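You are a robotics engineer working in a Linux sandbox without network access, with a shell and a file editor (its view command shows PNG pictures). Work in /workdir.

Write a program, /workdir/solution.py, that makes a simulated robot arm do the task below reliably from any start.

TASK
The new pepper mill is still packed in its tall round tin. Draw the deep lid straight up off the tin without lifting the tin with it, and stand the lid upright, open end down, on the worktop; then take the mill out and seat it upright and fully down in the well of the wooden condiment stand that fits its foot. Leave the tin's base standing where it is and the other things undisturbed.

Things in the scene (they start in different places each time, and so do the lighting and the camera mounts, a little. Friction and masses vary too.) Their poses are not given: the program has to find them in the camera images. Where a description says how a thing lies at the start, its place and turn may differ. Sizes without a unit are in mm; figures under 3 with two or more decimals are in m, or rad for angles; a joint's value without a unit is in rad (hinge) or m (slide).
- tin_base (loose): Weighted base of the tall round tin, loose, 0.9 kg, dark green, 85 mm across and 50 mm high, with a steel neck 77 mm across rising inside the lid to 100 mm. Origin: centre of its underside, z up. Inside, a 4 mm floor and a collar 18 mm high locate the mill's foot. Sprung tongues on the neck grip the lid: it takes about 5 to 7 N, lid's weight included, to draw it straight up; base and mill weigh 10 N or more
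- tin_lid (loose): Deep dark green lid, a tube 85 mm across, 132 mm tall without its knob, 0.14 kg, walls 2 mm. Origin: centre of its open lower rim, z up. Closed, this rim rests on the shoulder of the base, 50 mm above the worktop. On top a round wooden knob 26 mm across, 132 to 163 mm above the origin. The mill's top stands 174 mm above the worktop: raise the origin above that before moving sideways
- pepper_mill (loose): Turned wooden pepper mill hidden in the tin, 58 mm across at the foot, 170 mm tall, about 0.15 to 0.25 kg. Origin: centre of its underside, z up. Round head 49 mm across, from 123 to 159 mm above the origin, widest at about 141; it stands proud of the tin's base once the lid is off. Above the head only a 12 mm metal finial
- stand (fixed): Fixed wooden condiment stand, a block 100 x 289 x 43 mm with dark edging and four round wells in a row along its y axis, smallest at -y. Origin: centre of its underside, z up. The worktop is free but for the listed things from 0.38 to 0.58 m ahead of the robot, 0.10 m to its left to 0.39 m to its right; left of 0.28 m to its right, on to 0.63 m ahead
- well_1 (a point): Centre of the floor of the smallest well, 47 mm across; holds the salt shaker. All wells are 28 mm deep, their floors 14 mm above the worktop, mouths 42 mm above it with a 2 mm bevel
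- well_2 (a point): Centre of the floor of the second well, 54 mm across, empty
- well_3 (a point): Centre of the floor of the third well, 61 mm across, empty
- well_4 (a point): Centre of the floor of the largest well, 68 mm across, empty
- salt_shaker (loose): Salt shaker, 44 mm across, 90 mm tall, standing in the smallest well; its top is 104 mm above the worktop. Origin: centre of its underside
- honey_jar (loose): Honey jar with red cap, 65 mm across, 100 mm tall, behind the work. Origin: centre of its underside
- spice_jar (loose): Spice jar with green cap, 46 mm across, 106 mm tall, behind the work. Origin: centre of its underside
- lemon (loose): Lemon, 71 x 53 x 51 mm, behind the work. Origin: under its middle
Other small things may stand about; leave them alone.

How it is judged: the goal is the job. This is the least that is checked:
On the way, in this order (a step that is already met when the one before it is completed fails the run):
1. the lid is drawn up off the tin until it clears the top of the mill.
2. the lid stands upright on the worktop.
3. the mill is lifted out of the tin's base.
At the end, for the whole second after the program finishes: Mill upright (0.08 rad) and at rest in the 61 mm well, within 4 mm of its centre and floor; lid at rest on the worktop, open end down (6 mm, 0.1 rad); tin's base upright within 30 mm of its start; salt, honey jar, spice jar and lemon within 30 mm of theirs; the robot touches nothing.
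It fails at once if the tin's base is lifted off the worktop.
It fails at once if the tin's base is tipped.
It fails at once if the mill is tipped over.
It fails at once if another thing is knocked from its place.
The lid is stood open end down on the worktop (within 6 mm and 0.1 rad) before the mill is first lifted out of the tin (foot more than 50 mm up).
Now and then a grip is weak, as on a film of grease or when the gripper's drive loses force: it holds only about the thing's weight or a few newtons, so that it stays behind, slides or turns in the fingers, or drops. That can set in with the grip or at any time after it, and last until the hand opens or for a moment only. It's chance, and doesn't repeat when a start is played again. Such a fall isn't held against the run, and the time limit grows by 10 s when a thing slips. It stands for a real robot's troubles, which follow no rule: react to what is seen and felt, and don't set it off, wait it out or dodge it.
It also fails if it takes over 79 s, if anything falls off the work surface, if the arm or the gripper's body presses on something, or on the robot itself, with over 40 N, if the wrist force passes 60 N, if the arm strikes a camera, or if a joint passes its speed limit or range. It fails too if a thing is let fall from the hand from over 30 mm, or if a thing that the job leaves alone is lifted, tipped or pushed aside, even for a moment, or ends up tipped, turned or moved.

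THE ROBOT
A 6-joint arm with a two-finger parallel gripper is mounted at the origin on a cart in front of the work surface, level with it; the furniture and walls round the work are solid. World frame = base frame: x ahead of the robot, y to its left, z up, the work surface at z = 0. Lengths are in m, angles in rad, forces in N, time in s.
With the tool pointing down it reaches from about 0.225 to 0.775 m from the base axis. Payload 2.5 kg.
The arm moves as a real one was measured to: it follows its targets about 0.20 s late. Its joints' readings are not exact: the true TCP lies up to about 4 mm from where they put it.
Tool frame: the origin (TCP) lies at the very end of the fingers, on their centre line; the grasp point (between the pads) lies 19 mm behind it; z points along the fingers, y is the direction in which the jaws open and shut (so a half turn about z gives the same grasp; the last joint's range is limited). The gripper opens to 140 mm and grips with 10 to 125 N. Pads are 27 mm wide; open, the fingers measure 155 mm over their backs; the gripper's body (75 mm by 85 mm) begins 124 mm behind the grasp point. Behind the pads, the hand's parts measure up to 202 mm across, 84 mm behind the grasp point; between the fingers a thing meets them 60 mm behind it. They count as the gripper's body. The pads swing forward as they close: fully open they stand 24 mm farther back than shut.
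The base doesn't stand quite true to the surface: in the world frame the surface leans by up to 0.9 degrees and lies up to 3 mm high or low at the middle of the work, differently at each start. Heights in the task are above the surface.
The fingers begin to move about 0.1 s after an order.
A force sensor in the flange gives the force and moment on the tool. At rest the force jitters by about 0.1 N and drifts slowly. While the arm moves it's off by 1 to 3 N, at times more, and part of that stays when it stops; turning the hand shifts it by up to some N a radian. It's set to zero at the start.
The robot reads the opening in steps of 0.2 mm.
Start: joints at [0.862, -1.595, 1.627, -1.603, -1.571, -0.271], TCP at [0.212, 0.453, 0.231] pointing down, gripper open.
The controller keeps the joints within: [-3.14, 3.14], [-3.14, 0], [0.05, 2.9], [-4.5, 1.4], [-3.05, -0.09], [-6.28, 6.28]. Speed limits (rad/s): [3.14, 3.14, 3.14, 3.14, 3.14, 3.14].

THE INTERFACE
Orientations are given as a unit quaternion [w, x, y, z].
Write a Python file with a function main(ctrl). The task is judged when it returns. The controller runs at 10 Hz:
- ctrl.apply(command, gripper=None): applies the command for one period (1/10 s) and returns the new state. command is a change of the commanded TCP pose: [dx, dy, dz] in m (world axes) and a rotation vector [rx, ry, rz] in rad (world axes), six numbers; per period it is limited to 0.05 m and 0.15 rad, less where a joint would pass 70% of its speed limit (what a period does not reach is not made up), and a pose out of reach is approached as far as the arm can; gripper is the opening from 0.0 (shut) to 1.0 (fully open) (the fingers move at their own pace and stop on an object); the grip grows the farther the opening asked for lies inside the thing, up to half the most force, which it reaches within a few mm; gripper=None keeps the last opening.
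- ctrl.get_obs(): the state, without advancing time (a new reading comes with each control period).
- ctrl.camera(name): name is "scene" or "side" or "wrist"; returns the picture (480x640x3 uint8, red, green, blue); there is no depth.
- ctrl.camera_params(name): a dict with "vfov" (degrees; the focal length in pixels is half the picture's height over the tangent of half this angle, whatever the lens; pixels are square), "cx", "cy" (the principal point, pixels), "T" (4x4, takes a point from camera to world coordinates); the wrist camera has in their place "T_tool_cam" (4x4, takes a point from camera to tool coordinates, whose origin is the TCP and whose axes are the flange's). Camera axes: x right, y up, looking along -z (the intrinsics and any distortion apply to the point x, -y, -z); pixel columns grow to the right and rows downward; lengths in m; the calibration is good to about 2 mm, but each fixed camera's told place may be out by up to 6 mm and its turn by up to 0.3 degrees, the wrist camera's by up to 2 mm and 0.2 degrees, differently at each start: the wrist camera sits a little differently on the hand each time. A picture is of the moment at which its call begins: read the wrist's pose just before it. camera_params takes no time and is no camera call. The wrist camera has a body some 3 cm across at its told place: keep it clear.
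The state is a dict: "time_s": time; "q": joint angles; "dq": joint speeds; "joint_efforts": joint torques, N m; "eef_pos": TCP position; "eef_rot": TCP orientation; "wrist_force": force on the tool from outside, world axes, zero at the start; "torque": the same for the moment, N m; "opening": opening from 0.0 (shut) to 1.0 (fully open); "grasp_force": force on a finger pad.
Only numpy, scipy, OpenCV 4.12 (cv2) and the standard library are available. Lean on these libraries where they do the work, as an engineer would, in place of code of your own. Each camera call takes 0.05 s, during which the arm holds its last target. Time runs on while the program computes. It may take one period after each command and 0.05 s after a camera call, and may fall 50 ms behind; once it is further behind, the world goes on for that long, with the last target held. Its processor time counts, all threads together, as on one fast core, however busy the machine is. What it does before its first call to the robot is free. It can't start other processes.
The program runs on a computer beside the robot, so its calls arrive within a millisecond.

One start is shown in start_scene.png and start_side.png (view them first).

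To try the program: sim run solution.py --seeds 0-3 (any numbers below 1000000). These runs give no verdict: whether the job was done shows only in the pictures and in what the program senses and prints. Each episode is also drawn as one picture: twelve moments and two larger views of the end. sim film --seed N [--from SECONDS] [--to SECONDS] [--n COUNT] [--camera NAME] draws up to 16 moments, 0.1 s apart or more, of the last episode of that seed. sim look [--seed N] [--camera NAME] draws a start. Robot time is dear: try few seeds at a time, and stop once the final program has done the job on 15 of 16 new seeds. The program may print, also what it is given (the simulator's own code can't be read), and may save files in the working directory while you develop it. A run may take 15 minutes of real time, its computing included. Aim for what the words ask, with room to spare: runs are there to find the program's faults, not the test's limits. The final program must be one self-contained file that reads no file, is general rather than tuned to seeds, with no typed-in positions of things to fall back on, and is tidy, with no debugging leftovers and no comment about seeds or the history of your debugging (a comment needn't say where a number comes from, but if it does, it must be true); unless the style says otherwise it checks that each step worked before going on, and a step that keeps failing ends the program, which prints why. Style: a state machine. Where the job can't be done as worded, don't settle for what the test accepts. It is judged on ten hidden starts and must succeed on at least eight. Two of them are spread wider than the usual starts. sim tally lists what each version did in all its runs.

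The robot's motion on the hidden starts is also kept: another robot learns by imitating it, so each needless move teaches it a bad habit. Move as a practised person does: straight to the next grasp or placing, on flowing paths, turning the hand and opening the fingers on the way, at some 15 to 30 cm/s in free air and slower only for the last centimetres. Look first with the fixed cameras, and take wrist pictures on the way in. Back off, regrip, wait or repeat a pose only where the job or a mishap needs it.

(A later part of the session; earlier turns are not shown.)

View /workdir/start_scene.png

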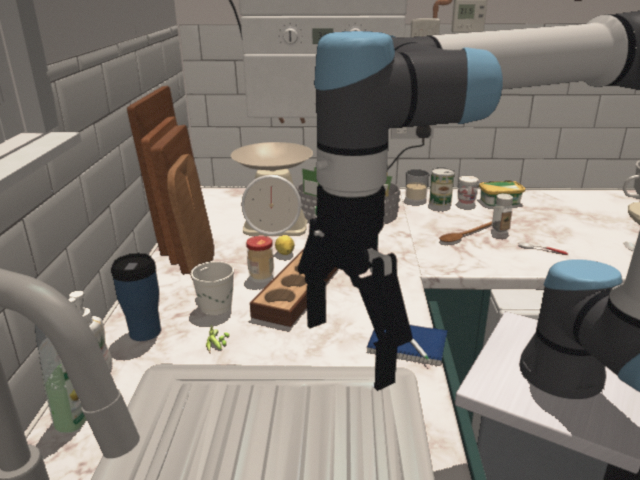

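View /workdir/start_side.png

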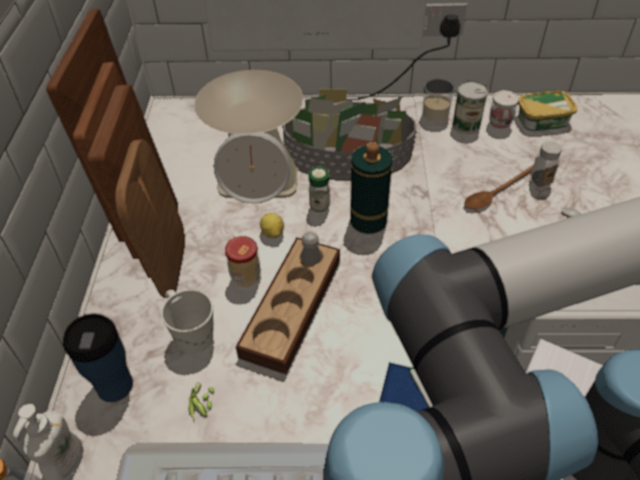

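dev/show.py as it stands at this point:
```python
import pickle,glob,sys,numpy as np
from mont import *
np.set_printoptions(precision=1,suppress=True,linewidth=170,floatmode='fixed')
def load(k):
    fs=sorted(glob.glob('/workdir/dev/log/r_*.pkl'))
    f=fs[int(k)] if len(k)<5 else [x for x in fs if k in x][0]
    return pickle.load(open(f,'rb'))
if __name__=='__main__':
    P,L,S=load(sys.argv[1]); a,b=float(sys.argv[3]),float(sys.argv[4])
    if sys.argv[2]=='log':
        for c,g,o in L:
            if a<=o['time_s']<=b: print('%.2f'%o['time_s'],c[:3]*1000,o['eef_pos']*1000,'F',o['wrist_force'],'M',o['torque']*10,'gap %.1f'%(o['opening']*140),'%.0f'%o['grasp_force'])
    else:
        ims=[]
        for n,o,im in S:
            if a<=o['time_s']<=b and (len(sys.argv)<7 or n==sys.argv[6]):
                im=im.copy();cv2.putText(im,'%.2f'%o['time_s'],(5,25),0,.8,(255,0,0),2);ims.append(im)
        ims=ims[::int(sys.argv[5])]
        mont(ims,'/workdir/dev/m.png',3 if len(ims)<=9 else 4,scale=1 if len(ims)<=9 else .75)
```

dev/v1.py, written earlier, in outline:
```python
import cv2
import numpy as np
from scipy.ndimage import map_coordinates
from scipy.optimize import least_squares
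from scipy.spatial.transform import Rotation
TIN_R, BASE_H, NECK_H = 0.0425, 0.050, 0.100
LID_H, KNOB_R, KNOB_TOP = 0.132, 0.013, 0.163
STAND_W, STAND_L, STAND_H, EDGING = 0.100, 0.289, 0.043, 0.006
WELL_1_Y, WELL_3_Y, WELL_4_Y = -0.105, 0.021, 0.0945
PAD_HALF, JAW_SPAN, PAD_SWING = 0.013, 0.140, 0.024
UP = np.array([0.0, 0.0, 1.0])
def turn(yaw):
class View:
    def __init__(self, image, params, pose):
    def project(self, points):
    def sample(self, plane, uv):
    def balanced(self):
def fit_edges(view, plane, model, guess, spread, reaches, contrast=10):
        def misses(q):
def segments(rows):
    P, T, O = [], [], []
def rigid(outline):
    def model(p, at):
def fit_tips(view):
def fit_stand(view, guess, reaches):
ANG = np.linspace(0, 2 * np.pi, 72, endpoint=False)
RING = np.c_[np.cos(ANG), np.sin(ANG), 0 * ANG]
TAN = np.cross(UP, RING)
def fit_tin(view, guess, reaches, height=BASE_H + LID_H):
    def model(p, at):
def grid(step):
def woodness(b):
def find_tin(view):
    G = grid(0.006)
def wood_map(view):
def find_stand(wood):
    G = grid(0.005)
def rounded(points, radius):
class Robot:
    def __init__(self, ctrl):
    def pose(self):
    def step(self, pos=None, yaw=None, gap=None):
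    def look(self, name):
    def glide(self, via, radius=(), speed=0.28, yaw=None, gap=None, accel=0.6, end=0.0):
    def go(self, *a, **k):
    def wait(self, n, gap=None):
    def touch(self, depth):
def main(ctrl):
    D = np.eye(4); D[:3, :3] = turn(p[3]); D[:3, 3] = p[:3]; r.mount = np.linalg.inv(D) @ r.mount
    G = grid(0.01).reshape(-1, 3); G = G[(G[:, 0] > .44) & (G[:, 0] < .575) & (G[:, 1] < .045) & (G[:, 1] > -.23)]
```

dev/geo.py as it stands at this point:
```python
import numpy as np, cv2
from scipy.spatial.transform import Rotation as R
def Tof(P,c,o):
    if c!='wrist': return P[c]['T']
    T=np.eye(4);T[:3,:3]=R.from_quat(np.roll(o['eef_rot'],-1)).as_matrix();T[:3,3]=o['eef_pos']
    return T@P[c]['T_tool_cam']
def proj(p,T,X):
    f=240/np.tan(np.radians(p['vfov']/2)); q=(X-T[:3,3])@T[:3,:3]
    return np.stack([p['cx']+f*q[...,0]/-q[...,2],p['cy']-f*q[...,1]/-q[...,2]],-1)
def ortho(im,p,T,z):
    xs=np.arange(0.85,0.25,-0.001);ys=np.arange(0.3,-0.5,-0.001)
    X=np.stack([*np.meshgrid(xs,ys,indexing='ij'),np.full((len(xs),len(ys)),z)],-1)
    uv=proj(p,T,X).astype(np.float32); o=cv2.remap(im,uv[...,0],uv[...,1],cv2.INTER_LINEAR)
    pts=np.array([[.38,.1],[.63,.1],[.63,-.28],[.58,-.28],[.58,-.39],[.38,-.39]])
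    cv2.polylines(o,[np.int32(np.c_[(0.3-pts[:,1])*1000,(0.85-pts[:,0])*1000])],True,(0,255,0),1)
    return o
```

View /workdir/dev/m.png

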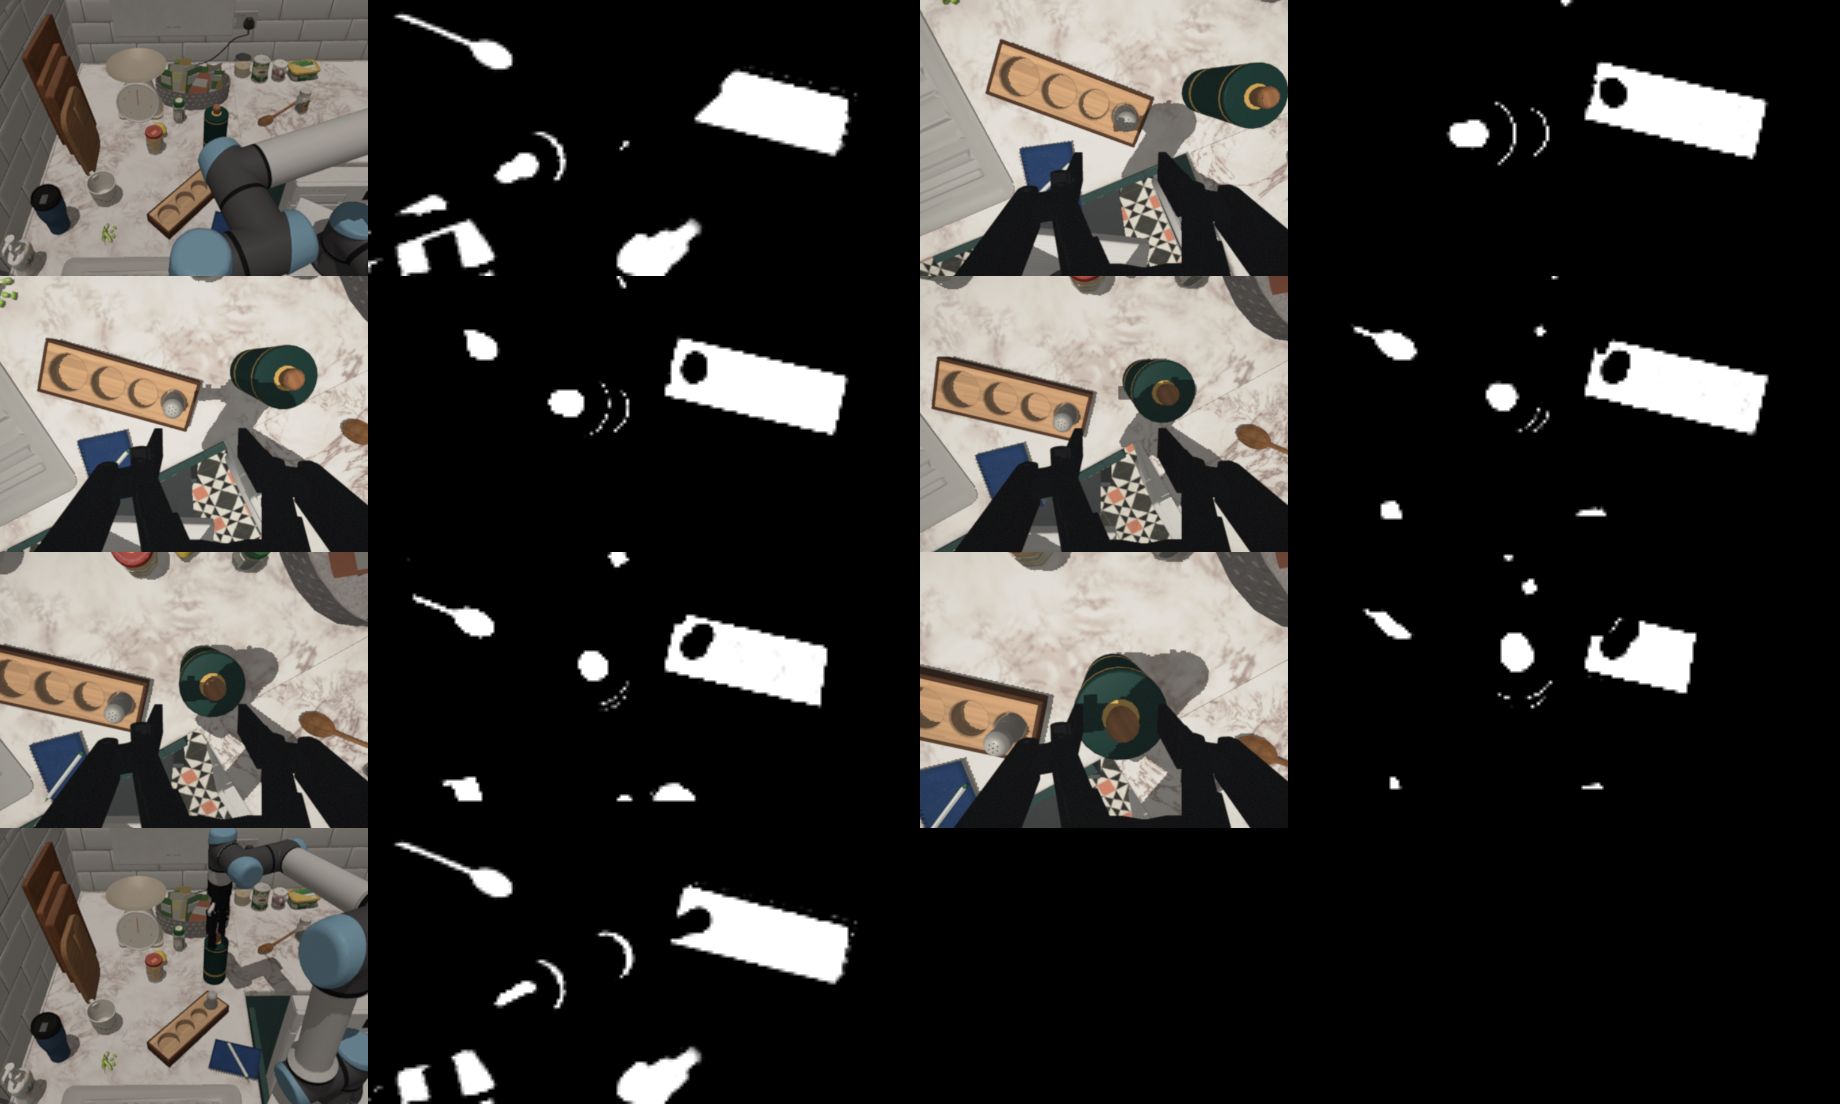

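```bash
cd /workdir/dev; cat > t5.py <<'E'
from show import *;from v1 import *;from geo import Tof
ims=[]
for k in '01':
  P,L,S=load(k)
  c,o,im=[s for s in S if s[0]=='scene'][0]; v=View(im,P[c],Tof(P,c,o))
  ax=o['eef_pos']-.122*UP; side=np.cross(UP,v.eye-ax);side/=np.linalg.norm(side)
  z,u=np.meshgrid(np.arange(.2,-.04,-.0005),np.arange(-.06,.06,.0005),indexing='ij')
  row=[np.uint8(v.sample(v.rgb,v.project(ax+z[...,None]*UP+u[...,None]*side)))]
  W=[s for s in S if s[0]=='wrist']
  for c,o,im in (W[-20],W[-12],W[-3]):
    v=View(im,P[c],Tof(P,c,o));b=v.balanced();ch=(b[...,0]-b[...,2])/(b[...,0]+b[...,2]+.1)
    row+=[cv2.resize(x[160:400,285:405],None,fx=2,fy=2,interpolation=cv2.INTER_CUBIC) for x in (im,np.dstack([np.uint8(np.clip(ch*500+30,0,255))]*3))]
  ims.append(np.hstack(row))
mont(ims,'m.png',1)
E
python3 t5.py
```

View /workdir/dev/m.png

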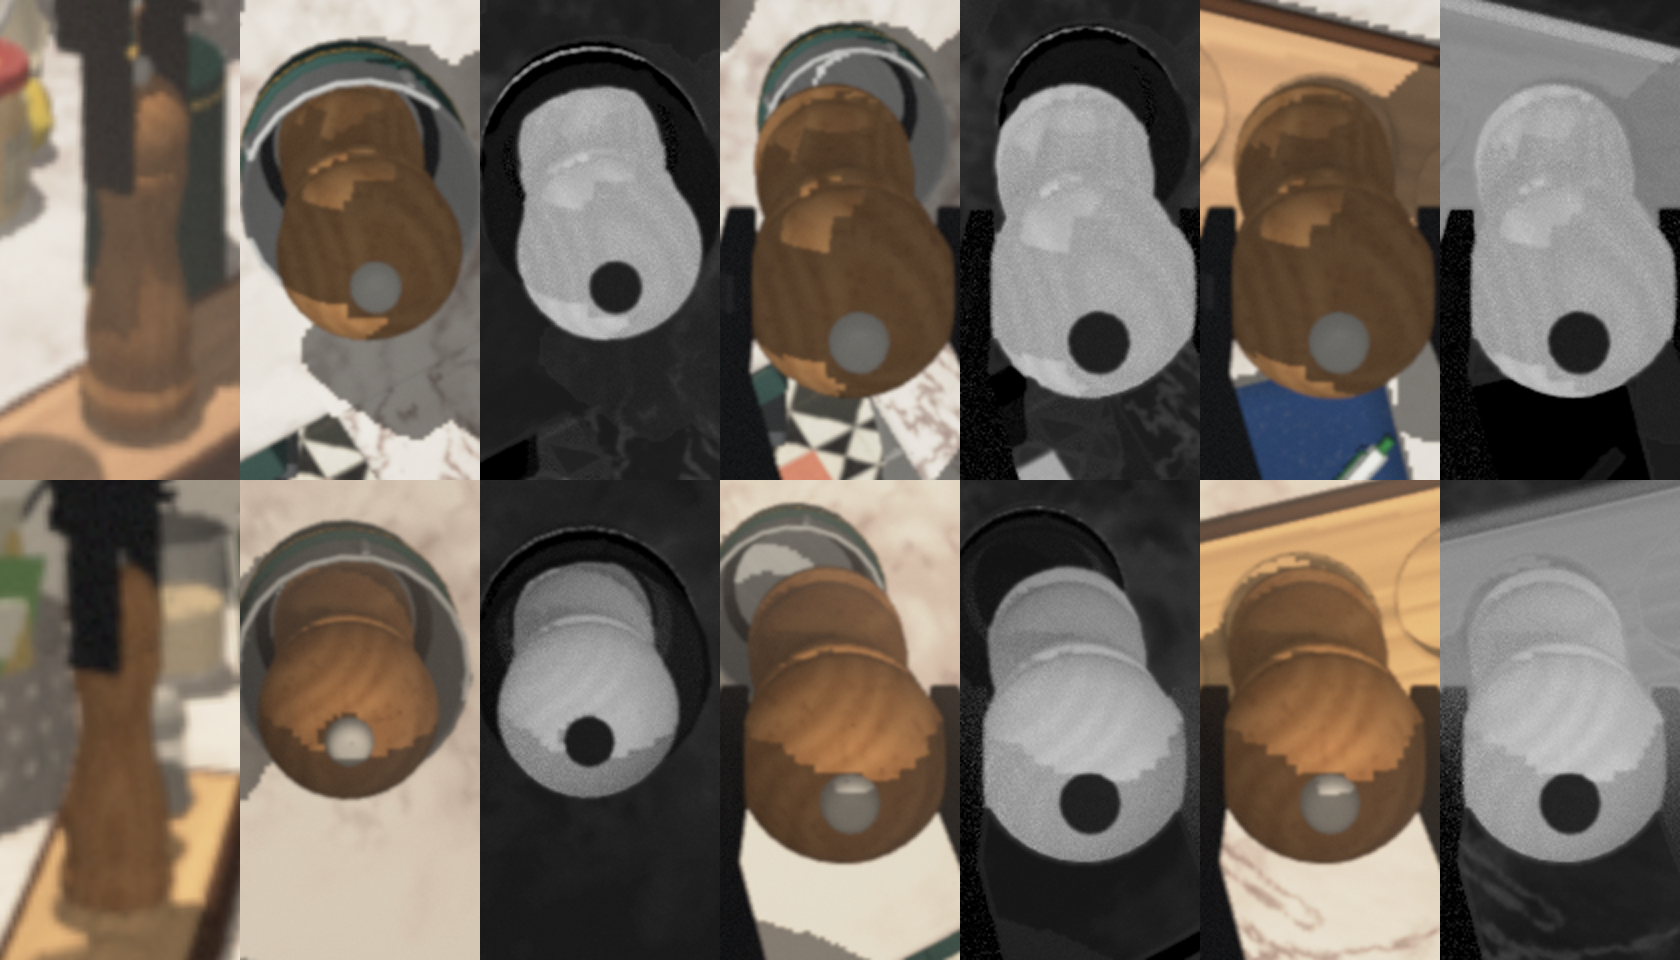

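```bash
cd /workdir; cat > dev/a_vision.py <<'E'
"""Unpack a pepper mill: draw the lid off its tin, stand the lid down, seat the mill in its well.

The fixed side camera finds the things roughly. The wrist camera, calibrated on the fingertips,
refines them on the way in and tracks what is held. The force sensor ends each setting down.
Poses are 4x4 matrices in the world frame; lengths are in m.
"""
from functools import cached_property

import cv2
import numpy as np
from scipy.ndimage import distance_transform_edt
from scipy.optimize import least_squares
from scipy.spatial.transform import Rotation

cv2.setNumThreads(1)

# The things
TIN_R, BASE_H, NECK_H, TIN_FLOOR = 0.0425, 0.050, 0.100, 0.004
LID_H, KNOB_R, KNOB_TOP = 0.132, 0.013, 0.163
FOOT_R, MILL_H, FINIAL_R = 0.029, 0.170, 0.006
HEAD_R, HEAD_HALF_H, HEAD_Z = 0.0245, 0.018, 0.141
STAND_HALF, STAND_H, EDGING = np.array([0.050, 0.1445]), 0.043, 0.0058
SALT_Y, WELL_Y = -0.105, 0.021  # along the stand, measured in wrist pictures
WELL_FLOOR, WELL_DEPTH, SALT_R, SALT_TOP = 0.014, 0.028, 0.022, 0.104
FREE_AREAS = (((0.38, -0.39), (0.58, 0.10)), ((0.38, -0.28), (0.63, 0.10)))

# The robot
PERIOD, JAW_SPAN, PAD_SWING, PAD_HALF = 0.1, 0.140, 0.024, 0.013

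X, Y, UP = np.eye(3)
ANGLES = np.linspace(0, 2 * np.pi, 60, endpoint=False)
RING = np.c_[np.cos(ANGLES), np.sin(ANGLES), np.zeros_like(ANGLES)]
CELL = 0.005
GRID = np.dstack(np.meshgrid(np.arange(0.26, 0.78, CELL), np.arange(-0.60, 0.34, CELL), 0.0,
                             indexing="ij"))[..., 0].reshape(-1, 3) if False else np.stack(
    np.meshgrid(np.arange(0.26, 0.78, CELL), np.arange(-0.60, 0.34, CELL), 0.0, indexing="ij"), -1)[:, :, 0]


# ---------------------------------------------------------------- geometry

def frame(origin=(0, 0, 0), rotvec=(0, 0, 0)):
    pose = np.eye(4)
    pose[:3, :3] = cv2.Rodrigues(np.array(rotvec, float))[0]
    pose[:3, 3] = origin
    return pose


def place(pose, points):
    return np.asarray(points) @ pose[:3, :3].T + pose[:3, 3]


def on_axis(pose, height):
    return place(pose, height * UP)


def unit(v):
    return v / np.maximum(np.linalg.norm(v, axis=-1, keepdims=True), 1e-12)


def tilt(pose):
    return np.arccos(np.clip(pose[2, 2], -1, 1))


def apart(a, b):
    """Horizontal distance."""
    return np.linalg.norm((a - b)[..., :2], axis=-1)


def off_line(points, a, b):
    """Horizontal distance from the segment ab."""
    ab = (b - a)[..., :2]
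    share = np.sum((points - a)[..., :2] * ab, axis=-1) / np.maximum(np.sum(ab * ab, axis=-1), 1e-9)
    return apart(points, a + np.clip(share, 0, 1)[..., None] * (b - a))


def off_stand(points, stand):
    """Horizontal distance from the stand's block."""
    local = place(np.linalg.inv(stand), points)[..., :2]
    return np.linalg.norm(np.maximum(np.abs(local) - STAND_HALF, 0), axis=-1)


# ---------------------------------------------------------------- pictures

class View:
    """A picture, the camera that took it, and the colour planes the things show up in."""

    def __init__(self, image, params, pose):
        self.rgb = image.astype(np.float32)
        self.focal = image.shape[0] / 2 / np.tan(np.radians(params["vfov"]) / 2)
        self.centre = np.array([params["cx"], params["cy"]])
        self.rot, self.eye = pose[:3, :3], pose[:3, 3]
        self.usable = np.ones(image.shape[:2], np.uint8)

    def project(self, points):
        local = (points - self.eye) @ self.rot
        return self.centre + self.focal * local[..., :2] * [-1, 1] / local[..., 2:]

    @staticmethod
    def sample(plane, pixels):
        return cv2.remap(plane, pixels.astype(np.float32), None, cv2.INTER_LINEAR)

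    def map(self, plane, offset):
        """The plane's value at `offset` from every cell of the worktop grid."""
        return self.sample(plane, self.project(GRID + offset))

    def hide(self, points):
        cv2.fillConvexPoly(self.usable, cv2.convexHull(np.int32(self.project(points))), 0)

    @cached_property
    def colours(self):
        """Red, green and blue as shares of the white worktop's."""
        pixels = self.rgb[::8, ::8].reshape(-1, 3)
        light = pixels.min(axis=1)
        white = np.median(pixels[light >= np.percentile(light, 70)], axis=0)
        return [plane / level for plane, level in zip(cv2.split(self.rgb), white)]

    @cached_property
    def darkness(self):
        return -self.colours[0]

    @cached_property
    def warmth(self):
        red, _, blue = self.colours
        return (red - blue) / (red + blue + 0.1)

    @cached_property
    def wood(self):
        return np.clip((self.warmth - 0.10) / 0.08, 0, 1) * (self.colours[0] > self.colours[1])

    @cached_property
    def enamel(self):
        red, green, _ = self.colours
        return (np.clip((0.5 - green) / 0.15, 0, 1)
                * np.clip(0.4 + (green - red) / (green + red + 0.1) / 0.15, 0, 1))


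# An outline is an array of edge samples in a thing's own frame, as seen from `eye`. Each sample is
# a point, the edge's direction there, and the direction in which the colour plane falls off.

def line(start, end, outward, count):
    points = np.linspace(start, end, count)
    return np.stack(np.broadcast_arrays(points, unit(points[-1] - points[0]), np.array(outward, float)), 1)


def circle(radius, height):
    return np.stack([radius * RING + height * UP, np.cross(UP, RING), RING], 1)


def spheroid(eye, height, radius, half_height):
    scale = np.array([radius, radius, half_height])
    sight = (eye - height * UP) / scale
    across = unit(np.cross(sight, Y))
    spokes = RING[:, :1] * across + RING[:, 1:2] * unit(np.cross(sight, across))
    near = 1 / (sight @ sight)
    points = (sight * near + spokes * np.sqrt(1 - near)) * scale + height * UP
    return np.stack([points, unit(np.cross(sight, spokes) * scale), spokes], 1)


def tube(eye, bottom, top):
    facing = RING @ eye > TIN_R
    parts = [circle(TIN_R, top)[facing ^ (eye[2] > top)], circle(TIN_R, bottom)[facing ^ (eye[2] < bottom)]]
    if facing.any():
        swing = np.arccos(TIN_R / np.hypot(*eye[:2]))
        for angle in np.arctan2(eye[1], eye[0]) + np.array([-swing, swing]):
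            side = np.array([np.cos(angle), np.sin(angle), 0])
            parts.append(line(TIN_R * side + bottom * UP, TIN_R * side + top * UP, side, 8))
    return np.vstack(parts)


def tin_outline(eye):
    return tube(eye, -BASE_H, LID_H)


def lid_outline(eye):
    return tube(eye, 0, LID_H)


def mill_top_outline(eye):
    head = spheroid(eye, HEAD_Z, HEAD_R, HEAD_HALF_H)
    finial = spheroid(eye, MILL_H - FINIAL_R, FINIAL_R, FINIAL_R)[::2] * [[1], [1], [-1]]
    return np.vstack([head[head[:, 2] @ unit(eye * [1, 1, 0]) < 0.1], finial])


def mill_outline(eye):
    foot = circle(FOOT_R, 0.001)
    return np.vstack([mill_top_outline(eye), foot[RING @ unit(eye * [1, 1, 0]) > 0.1]])


def stand_outline(_eye):
    w, l = STAND_HALF - EDGING
    return np.vstack([part for s in (-1, 1) for part in (
        line([s * w, -0.95 * l, STAND_H], [s * w, 0.95 * l, STAND_H], s * X, 30),
        line([-0.85 * w, s * l, STAND_H], [0.85 * w, s * l, STAND_H], s * Y, 16))])


def fingertip_outline(_eye):
    y, z = JAW_SPAN / 2, -PAD_SWING
    return np.vstack([part for s in (-1, 1) for part in (
        line([0.011, s * y, z], [-0.011, s * y, z], -s * Y, 10),
        line([-PAD_HALF, s * y, z - 0.003], [-PAD_HALF, s * y, z - 0.014], -X, 8),
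        line([PAD_HALF, s * (y + 0.001), z], [PAD_HALF, s * (y + 0.005), z], X, 8))])


def find_edges(view, plane, samples, reach, contrast=0.04):
    """Seek the plane's steepest fall across each sample: its pixel, the normal, whether it was found."""
    points, along, outward = samples
    pixels = view.project(points)
    normals = unit(view.project(points + 1e-4 * along) - pixels)[:, ::-1] * [1, -1]
    normals *= np.sign(np.sum(normals * (view.project(points + 1e-4 * outward) - pixels), axis=1))[:, None]
    steps = np.arange(-reach - 1.5, reach + 1.6, 0.5)
    rays = pixels[:, None] + steps[:, None] * normals[:, None]
    profile = view.sample(plane, rays)
    fall = profile[:, :-4] - profile[:, 4:]
    best = 1 + np.argmax(fall[:, 1:-1], axis=1)
    before, peak, after = (fall[np.arange(len(best)), best + d] for d in (-1, 0, 1))
    offset = steps[best + 2] + 0.25 * (before - after) / np.minimum(before - 2 * peak + after, -1e-9)
    found = view.sample(view.usable, rays).all(axis=1) & (peak > np.maximum(contrast, np.maximum(before, after) - 1e-9))
    return pixels + offset[:, None] * normals, normals, found


def fit(view, plane, outline, guess, spread, reaches, pivot=0.0):
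    """Fit an outline to the picture's edges; return the pose and the share of the outline matched.

    `spread` is how far the guess may be out: a shift and a turn, in the thing's own axes, about
    the point `pivot` up its axis. `reaches` are the search widths in pixels, one for each round.
    """
    before, after = guess @ frame(pivot * UP), frame(-pivot * UP)
    spread, change = np.array(spread), np.zeros(6)

    def moved(step):
        return before @ frame(step[:3] * spread[:3], step[3:] * spread[3:]) @ after

    for reach in reaches:
        pose = moved(change)
        points, along, outward = outline(place(np.linalg.inv(pose), view.eye)).transpose(1, 0, 2)
        turn = pose[:3, :3].T
        edges, normals, found = find_edges(view, plane, (place(pose, points), along @ turn, outward @ turn), reach)
        if found.sum() < 12:
            return guess, 0.0
        points, edges, normals, soft = points[found], edges[found], normals[found], reach / 3

        def misses(step):
            return np.sum((view.project(place(moved(step), points)) - edges) * normals, axis=1)

        change = least_squares(lambda step: np.r_[soft * np.arctan(misses(step) / soft), step],
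                               change, max_nfev=5).x
    return moved(change), np.sum(np.abs(misses(change)) < 1.2) / len(found)


def best_cell(score):
    cell = np.unravel_index(np.argmax(score), score.shape)
    return GRID[cell], score[cell]


def search_lid(view, height):
    """Where an upright lid with its rim at `height` shows best, and how well (0 to 1)."""
    top = height + LID_H
    disc = np.mean([view.map(view.enamel, 0.033 * spoke + top * UP) for spoke in RING[::8]], axis=0)
    wall = np.mean([view.map(view.enamel, z * UP) for z in np.linspace(0.02, top - 0.05, 4)], axis=0)
    knob = np.mean([view.map(view.wood, (top + z) * UP) for z in (0.005, 0.02)], axis=0)
    cell, score = best_cell((2 * disc + wall + knob) / 4)
    return frame(cell + height * UP), score


def search_stand(views):
    """Where the stand's wooden top shows best, and how well; the salt shaker marks its small end."""
    woods = [view.map(view.wood * (view.colours[0] > 0.25), STAND_H * UP) for view in views]
    wood = np.max(woods, axis=0)
    patch = np.stack(np.meshgrid(*[np.arange(-33, 34) * CELL] * 2, 0.0, indexing="ij"), -1)[:, :, 0]
    found = []
    for yaw in np.radians(np.arange(-90, 90, 6)):
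        local = np.abs(place(frame(rotvec=-yaw * UP), patch))
        edge = np.max(local[..., :2] - STAND_HALF, axis=-1)
        inside = (edge < 0) & (apart(local, -SALT_Y * Y) > 0.03)
        kernel = (1.0 * inside - 0.7 * ((edge > 0.003) & (edge < 0.018))) / inside.sum()
        cell, score = best_cell(cv2.filter2D(wood, -1, np.float32(kernel), borderType=cv2.BORDER_CONSTANT))
        found.append((frame(cell, yaw * UP), score))
    stand, score = max(found, key=lambda pair: pair[1])
    small, large = (wood[apart(GRID, place(stand, y * Y)) < 0.025].mean() for y in (SALT_Y, -SALT_Y))
    return (stand if small < large else stand @ frame(rotvec=np.pi * UP)), score


def room_from_groceries(view):
    """Distance of each grid cell from the honey jar's red cap, the spice jar's green cap and the lemon."""
    red, green, blue = (plane + 0.05 for plane in view.colours)
    taken = np.zeros(GRID.shape[:2], bool)
    for mask, height in ((red > 2.0 * green, 0.097),
                         ((green > 1.3 * red) & (green > 1.25 * blue), 0.100),
                         ((green > 0.88 * red) & (green > 1.8 * blue), 0.030)):
        cells = np.uint8(view.map(np.float32(mask), height * UP) > 0.5)
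        taken |= cv2.morphologyEx(cells, cv2.MORPH_OPEN, np.ones((2, 2), np.uint8)) > 0
    return distance_transform_edt(~taken) * CELL if taken.any() else np.ones(taken.shape)
E
python3 - <<'E'
s=open('/workdir/dev/a_vision.py').read()
a=s.index('GRID = np.dstack');b=s.index('\n\n\n# ---------------------------------------------------------------- geometry')
s=s[:a]+'GRID = np.moveaxis(np.mgrid[0.26:0.78:CELL, -0.60:0.34:CELL, 0:1], 0, -1)[:, :, 0]'+s[b:]
s=s.replace('''np.stack(np.meshgrid(*[np.arange(-33, 34) * CELL] * 2, 0.0, indexing="ij"), -1)[:, :, 0]''','CELL * np.moveaxis(np.mgrid[-33:34, -33:34, 0:1], 0, -1)[:, :, 0]')
open('/workdir/dev/a_vision.py','w').write(s)
E
cd dev; cat > t6.py <<'E'
from show import *;from a_vision import *;from geo import Tof
import time
np.set_printoptions(precision=1,suppress=True,linewidth=170,floatmode='fixed')
def desc(p,h=0): return on_axis(p,h)*1000,p[:2,2]*1000
def draw(im,v,outline,p):
    for q in v.project(place(p,outline(place(np.linalg.inv(p),v.eye))[:,0])): cv2.circle(im,np.int32((q*16).round()),12,(0,255,0),-1,shift=4)
ims=[]
for k in '01':
  P,L,S=load(k)
  v=View(S[0][2],P['wrist'],P['wrist']['T_tool_cam'])
  t=time.time();D,q=fit(v,v.darkness,fingertip_outline,np.eye(4),[.003,.003,.003,1e-4,1e-4,.004],(12,4,2));print(D[:3,3]*1000,D[1,0]*1000,q,time.time()-t)
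  P['wrist']['T_tool_cam']=np.linalg.inv(D)@P['wrist']['T_tool_cam']
  V=[(View(im,P[c],Tof(P,c,o)),o,im.copy(),c) for c,o,im in S]
  t=time.time();lid,s=search_lid(V[1][0],BASE_H);print(desc(lid),s,time.time()-t)
  for v,o,im,c in V[2:6]:
    t=time.time();lid,q=fit(v,v.darkness,tin_outline,lid,[.01,.01,.005,.01,.01,1e-4],(15,5,2),LID_H);print('tin',desc(lid,LID_H),q,time.time()-t)
  t=time.time();st,s=search_stand([V[3][0],V[7][0]]);print('stand',st[:3,3]*1000,st[1,0]*1000,s,time.time()-t)
  t=time.time();room=room_from_groceries(V[7][0]);print(time.time()-t)
  g=np.uint8(np.clip(room*2500,0,255));ims.append(cv2.resize(np.dstack([g]*3),(640,480)))
  hold=None;mill=lid@frame(-.046*UP)
  for v,o,im,c in V[8:]:
    if c!='wrist':continue
    hand=frame(o['eef_pos']);gap=o['opening']*140
    if gap<30:
        if hold is None: hold=np.linalg.inv(hand)@lid
        p,q=fit(v,v.darkness,lid_outline,hand@hold,[.001,.001,.01,.01,.05,1e-4],(12,4,2),.147);hold=np.linalg.inv(hand)@p;print(' lid in hand %.2f'%o['time_s'],desc(hold,.147),desc(hold)[0],q);draw(im,v,lid_outline,p)
        if 6<o['time_s']<6.7:ims.append(im)
    elif gap>70 and o['time_s']<13:
        hold=None
        t=time.time();p,q=fit(v,v.warmth,mill_top_outline,mill,[.004,.004,.002,.005,.005,1e-4],(8,3,2),HEAD_Z);print(' mill %.2f'%o['time_s'],desc(p,HEAD_Z),desc(mill,HEAD_Z)[0],q,time.time()-t);draw(im,v,mill_top_outline,p);pm=p
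    elif gap<50:
        if hold is None: hold=np.linalg.inv(hand)@pm
        p,q=fit(v,v.warmth,mill_outline,hand@hold,[.001,.001,.005,.01,.05,1e-4],(8,3,2),HEAD_Z);h=np.linalg.inv(hand)@p
        s2,q2=fit(v,v.colours[0],stand_outline,st,[.01,.01,.005,.01,.01,.1],(12,4,2))
        if q2>.6:st=s2
        print(' mill in hand %.2f'%o['time_s'],desc(h,HEAD_Z),desc(h)[0],'%.2f'%q,'well',place(s2,[0,WELL_Y,.042])*1000,s2[:2,2]*1000,'%.2f'%q2);draw(im,v,mill_outline,p);draw(im,v,stand_outline,s2);last=im
  ims.append(last)
mont(ims,'m.png',3)
E
python3 t6.py
```

View /workdir/dev/m.png

```text
[-1.7  0.0 -1.8] -4.324161569422564 1.0 0.02032613754272461
(array([ 495.0, -205.0,   50.0]), array([0.0, 0.0])) 0.8532441 0.02963852882385254
tin (array([ 498.9, -212.1,  178.7]), array([-5.3, -5.0])) 0.9210526315789473 0.014965295791625977
tin (array([ 498.6, -212.1,  178.2]), array([-4.8, -8.0])) 1.0 0.01645040512084961
tin (array([ 498.3, -211.6,  178.6]), array([-5.1, -9.6])) 0.8947368421052632 0.019543886184692383
tin (array([ 497.8, -211.3,  178.8]), array([ -6.0, -10.3])) 0.9868421052631579 0.019830942153930664
stand [460.0  50.0   0.0] -207.91169081775934 0.9551751 0.08663249015808105
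0.013817071914672852
 lid in hand 4.60 (array([-1.6, -0.2,  9.2]), array([-25.4,  -6.2])) [   2.2    0.7 -137.8] 0.6578947368421053
 lid in hand 5.75 (array([-1.8, -0.3,  9.2]), array([-33.4,  -7.5])) [   3.1    0.8 -137.7] 0.5921052631578947
 lid in hand 6.30 (array([-1.0, -0.2,  8.7]), array([ 2.5, -3.6])) [  -1.4    0.3 -138.3] 0.7763157894736842
 lid in hand 6.85 (array([-1.0, -0.1,  9.1]), array([ 0.3, -3.8])) [  -1.0    0.4 -137.9] 0.7631578947368421
 lid in hand 7.40 (array([-0.8, -0.1,  9.1]), array([ 1.8, -3.4])) [  -1.1    0.4 -137.9] 0.8026315789473685
 lid in hand 7.95 (array([-0.9, -0.2,  9.2]), array([ 1.3, -3.4])) [  -1.1    0.3 -137.8] 0.7236842105263158
 mill 9.40 (array([ 494.8, -210.5,  142.2]), array([ -6.5, -10.0])) [ 498.0 -210.9  141.8] 0.27419354838709675 0.019350051879882812
 mill 9.55 (array([ 495.8, -209.1,  142.1]), array([-6.1, -9.7])) [ 498.0 -210.9  141.8] 0.14516129032258066 0.020679235458374023
 mill 9.80 (array([ 496.3, -210.4,  142.2]), array([ -6.6, -10.4])) [ 498.0 -210.9  141.8] 0.14516129032258066 0.01972651481628418
 mill 10.05 (array([ 494.9, -212.8,  142.6]), array([-5.7, -9.9])) [ 498.0 -210.9  141.8] 0.16129032258064516 0.023133039474487305
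 mill 10.30 (array([ 498.8, -210.0,  141.3]), array([ -5.8, -10.5])) [ 498.0 -210.9  141.8] 0.20967741935483872 0.024904727935791016
 mill 10.55 (array([ 495.5, -211.0,  141.9]), array([-5.9, -9.0])) [ 498.0 -210.9  141.8] 0.4032258064516129 0.021785974502563477
 mill 10.80 (array([ 495.0, -212.1,  142.4]), array([ -8.0, -10.4])) [ 498.0 -210.9  141.8] 0.6935483870967742 0.02099013328552246
 mill 11.05 (array([ 494.5, -212.2,  141.9]), array([ -9.0, -10.1])) [ 498.0 -210.9  141.8] 0.7903225806451613 0.01921534538269043
 mill 11.30 (array([ 494.8, -212.2,  143.1]), array([ -7.5, -10.3])) [ 498.0 -210.9  141.8] 0.6451612903225806 0.019556283950805664
 mill 11.55 (array([ 495.1, -212.3,  144.1]), array([ -6.7, -10.1])) [ 498.0 -210.9  141.8] 0.6129032258064516 0.022829294204711914
 mill 12.00 (array([ 495.2, -212.3,  144.3]), array([ -6.5, -10.4])) [ 498.0 -210.9  141.8] 0.6129032258064516 0.024497270584106445
 mill in hand 12.65 (array([-4.4, -0.5, 18.4]), array([-42.5,  -1.8])) [   1.6   -0.2 -122.5] 0.61 well [463.6  65.4  38.8] [-2.1 -2.3] 0.36
 mill in hand 12.80 (array([-4.5, -0.5, 18.3]), array([-42.8,  -0.8])) [   1.6   -0.3 -122.6] 0.60 well [463.7  65.3  39.0] [-1.9 -2.2] 0.36
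 mill in hand 13.05 (array([-4.6, -0.5, 18.0]), array([-32.2,   0.7])) [  -0.1   -0.6 -123.0] 0.61 well [463.8  65.4  38.7] [-2.0 -2.0] 0.38
 mill in hand 13.30 (array([-4.5, -0.6, 17.8]), array([-27.0,   1.2])) [  -0.7   -0.8 -123.1] 0.71 well [464.0  65.5  38.1] [-2.5 -1.7] 0.45
 mill in hand 13.55 (array([-4.7, -0.6, 18.0]), array([-29.2,   0.8])) [  -0.6   -0.7 -122.9] 0.72 well [464.3  65.6  37.6] [-2.9 -1.3] 0.53
 mill in hand 13.80 (array([-4.7, -0.5, 18.3]), array([-29.7,   3.3])) [  -0.5   -1.0 -122.6] 0.74 well [464.6  65.7  37.1] [-3.5 -3.0] 0.65
 mill in hand 14.05 (array([-4.7, -0.5, 18.2]), array([-29.0,   4.6])) [  -0.6   -1.2 -122.8] 0.80 well [464.8  65.3  36.4] [-4.3 -5.1] 0.76
 mill in hand 14.30 (array([-4.7, -0.6, 18.1]), array([-27.9,   3.4])) [  -0.8   -1.0 -122.9] 0.79 well [466.2  68.5  37.1] [-5.7 -8.1] 0.82
 mill in hand 14.55 (array([-4.7, -0.6, 17.7]), array([-28.6,   2.3])) [  -0.7   -0.9 -123.2] 0.80 well [466.3  67.7  37.2] [-6.6 -9.4] 0.68
 mill in hand 14.80 (array([-4.8, -0.6, 17.3]), array([-36.3,   3.3])) [   0.4   -1.1 -123.6] 0.71 well [467.0  64.5  42.4] [-16.9  -6.9] 0.74
 mill in hand 15.05 (array([-4.4, -0.5, 19.8]), array([-26.6,   4.3])) [  -0.6   -1.1 -121.2] 0.69 well [467.0  64.4  42.6] [-20.5  -0.5] 0.82
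 mill in hand 15.30 (array([-4.7, -0.5, 18.6]), array([-28.6,   5.0])) [  -0.6   -1.2 -122.3] 0.76 well [466.8  64.4  41.5] [-23.3   5.4] 0.78
 mill in hand 15.55 (array([-4.6, -0.5, 18.6]), array([-28.3,   3.6])) [  -0.6   -1.0 -122.3] 0.81 well [466.7  64.4  41.1] [-25.8   8.5] 0.76
 mill in hand 15.80 (array([-4.6, -0.5, 18.5]), array([-27.8,   3.6])) [  -0.7   -1.1 -122.4] 0.82 well [466.6  64.3  41.2] [-25.3  10.6] 0.72
 mill in hand 16.25 (array([-4.6, -0.6, 18.5]), array([-27.9,   4.1])) [  -0.7   -1.1 -122.5] 0.82 well [466.7  64.3  41.4] [-23.7  11.8] 0.68
 mill in hand 17.70 (array([-4.6, -0.6, 18.5]), array([-24.1,   3.6])) [  -1.2   -1.1 -122.5] 0.80 well [466.5  64.3  41.4] [-23.3  11.3] 0.70
[-1.4 -1.9 -1.2] -3.757691578005634 1.0 0.020641803741455078
(array([535.0, -55.0,  50.0]), array([0.0, 0.0])) 0.9375 0.016991376876831055
tin (array([537.2, -51.3, 178.5]), array([ 6.7, -0.5])) 1.0 0.015104293823242188
tin (array([536.9, -51.0, 178.7]), array([ 7.5, -1.7])) 0.9868421052631579 0.014705896377563477
tin (array([536.7, -50.8, 178.7]), array([ 7.2, -2.2])) 0.9736842105263158 0.015247583389282227
tin (array([536.3, -50.8, 179.0]), array([ 8.0, -2.4])) 0.9868421052631579 0.015385150909423828
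stand [ 475.0 -320.0    0.0] 207.91169081775934 0.93634623 0.0711970329284668
0.005524873733520508
 lid in hand 4.10 (array([-0.9, -0.4,  9.9]), array([-10.7,  -9.8])) [   0.7    1.1 -137.1] 0.6973684210526315
 lid in hand 5.25 (array([-1.3, -0.6, 10.4]), array([-30.7, -20.8])) [   3.2    2.4 -136.5] 0.5789473684210527
 lid in hand 5.80 (array([-1.4, -0.9, 10.3]), array([-34.2, -29.9])) [   3.6    3.5 -136.5] 0.5131578947368421
 lid in hand 6.35 (array([-0.5, -0.4,  9.5]), array([ 8.3, -5.9])) [  -1.7    0.5 -137.5] 0.7894736842105263
 lid in hand 6.90 (array([-0.3, -0.2,  9.6]), array([ 7.5, -1.0])) [  -1.4   -0.0 -137.4] 0.7763157894736842
 lid in hand 7.45 (array([-0.4, -0.2,  9.6]), array([ 7.4, -1.1])) [  -1.5   -0.1 -137.4] 0.7631578947368421
 mill 9.10 (array([536.3, -49.9, 141.2]), array([ 8.5, -6.5])) [536.0 -50.7 142.0] 0.7419354838709677 0.015401363372802734
 mill 9.25 (array([536.3, -49.9, 141.3]), array([ 8.7, -6.2])) [536.0 -50.7 142.0] 0.7580645161290323 0.013378620147705078
 mill 9.50 (array([536.2, -49.5, 141.6]), array([ 8.5, -5.9])) [536.0 -50.7 142.0] 0.7419354838709677 0.012839555740356445
 mill 9.75 (array([536.2, -49.1, 141.7]), array([ 8.4, -6.2])) [536.0 -50.7 142.0] 0.7903225806451613 0.015180110931396484
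 mill 10.00 (array([536.0, -48.4, 142.8]), array([ 8.4, -4.9])) [536.0 -50.7 142.0] 0.967741935483871 0.01618051528930664
 mill 10.25 (array([535.8, -48.2, 144.3]), array([ 6.7, -0.8])) [536.0 -50.7 142.0] 0.9838709677419355 0.019998788833618164
 mill 10.50 (array([535.3, -48.3, 143.3]), array([ 6.3, -0.1])) [536.0 -50.7 142.0] 0.9838709677419355 0.01596689224243164
 mill 10.75 (array([534.7, -48.1, 142.1]), array([ 5.3, -0.7])) [536.0 -50.7 142.0] 0.8548387096774194 0.018164396286010742
 mill 11.00 (array([534.2, -48.2, 141.1]), array([ 4.8, -1.0])) [536.0 -50.7 142.0] 0.6612903225806451 0.017000913619995117
 mill 11.25 (array([535.2, -48.6, 142.7]), array([ 6.0, -1.8])) [536.0 -50.7 142.0] 0.5967741935483871 0.01687002182006836
 mill 11.70 (array([535.7, -48.7, 143.5]), array([ 6.8, -1.8])) [536.0 -50.7 142.0] 0.5806451612903226 0.01690816879272461
 mill in hand 12.35 (array([-2.0, -0.4, 16.5]), array([-7.3,  1.6])) [  -1.0   -0.6 -124.5] 0.59 well [ 473.8 -303.0   38.7] [-2.4 -0.1] 0.14
 mill in hand 12.50 (array([-1.8, -0.3, 16.8]), array([-5.1,  1.6])) [  -1.1   -0.6 -124.2] 0.54 well [ 473.9 -303.1   38.6] [-2.5 -0.1] 0.14
 mill in hand 12.75 (array([-1.6, -0.3, 17.0]), array([2.9, 1.1])) [  -2.0   -0.5 -124.0] 0.58 well [ 473.8 -302.9   38.4] [-2.6 -0.1] 0.16
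 mill in hand 13.00 (array([-1.4, -0.3, 17.3]), array([7.2, 1.7])) [  -2.4   -0.5 -123.7] 0.67 well [ 473.8 -303.0   37.6] [-3.2 -0.2] 0.24
 mill in hand 13.25 (array([-1.1, -0.3, 17.9]), array([8.0, 2.5])) [  -2.2   -0.7 -123.1] 0.67 well [ 473.8 -302.8   36.9] [-3.7 -0.9] 0.35
 mill in hand 13.50 (array([-1.1, -0.3, 17.9]), array([6.6, 2.3])) [  -2.0   -0.6 -123.1] 0.69 well [ 473.8 -302.6   36.1] [-4.0 -0.0] 0.50
 mill in hand 13.75 (array([-1.1, -0.3, 17.9]), array([8.7, 0.5])) [  -2.3   -0.4 -123.1] 0.69 well [ 473.9 -302.0   36.1] [-3.4 -1.8] 0.54
 mill in hand 14.00 (array([-1.4, -0.4, 17.7]), array([7.4, 0.7])) [  -2.5   -0.5 -123.3] 0.72 well [ 475.6 -308.6   36.0] [-2.8 -3.0] 0.58
 mill in hand 14.25 (array([-1.9, -0.3, 16.9]), array([4.6, 0.5])) [  -2.6   -0.4 -124.1] 0.67 well [ 474.6 -303.9   35.9] [-0.4 -2.2] 0.65
 mill in hand 14.50 (array([-1.8, -0.2, 17.5]), array([3.7, 0.5])) [  -2.3   -0.3 -123.5] 0.54 well [ 474.8 -301.0   39.4] [-10.5  -0.9] 0.70
 mill in hand 14.75 (array([-1.5, -0.3, 17.2]), array([9.6, 2.0])) [  -2.8   -0.6 -123.8] 0.48 well [ 474.7 -300.7   40.2] [-14.7  -3.4] 0.80
 mill in hand 15.00 (array([-1.6, -0.3, 17.0]), array([5.2, 3.9])) [  -2.4   -0.9 -124.0] 0.53 well [ 474.6 -300.6   40.5] [-19.6  -5.2] 0.87
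 mill in hand 15.25 (array([-1.3, -0.3, 17.6]), array([9.3, 3.0])) [  -2.6   -0.7 -123.4] 0.59 well [ 474.4 -300.8   40.8] [-23.9  -8.5] 0.82
 mill in hand 15.50 (array([-1.6, -0.3, 17.1]), array([6.3, 3.8])) [  -2.5   -0.9 -123.9] 0.57 well [ 474.4 -300.9   40.8] [-29.2 -11.9] 0.76
 mill in hand 15.85 (array([-1.2, -0.3, 17.8]), array([9.2, 3.7])) [  -2.5   -0.8 -123.2] 0.61 well [ 474.5 -301.0   40.8] [-33.7 -14.2] 0.76
 mill in hand 20.10 (array([-1.3, -0.3, 17.6]), array([18.5, -4.2])) [  -3.9    0.3 -123.4] 0.49 well [ 474.3 -301.2   41.3] [-33.4 -16.6] 0.73
```

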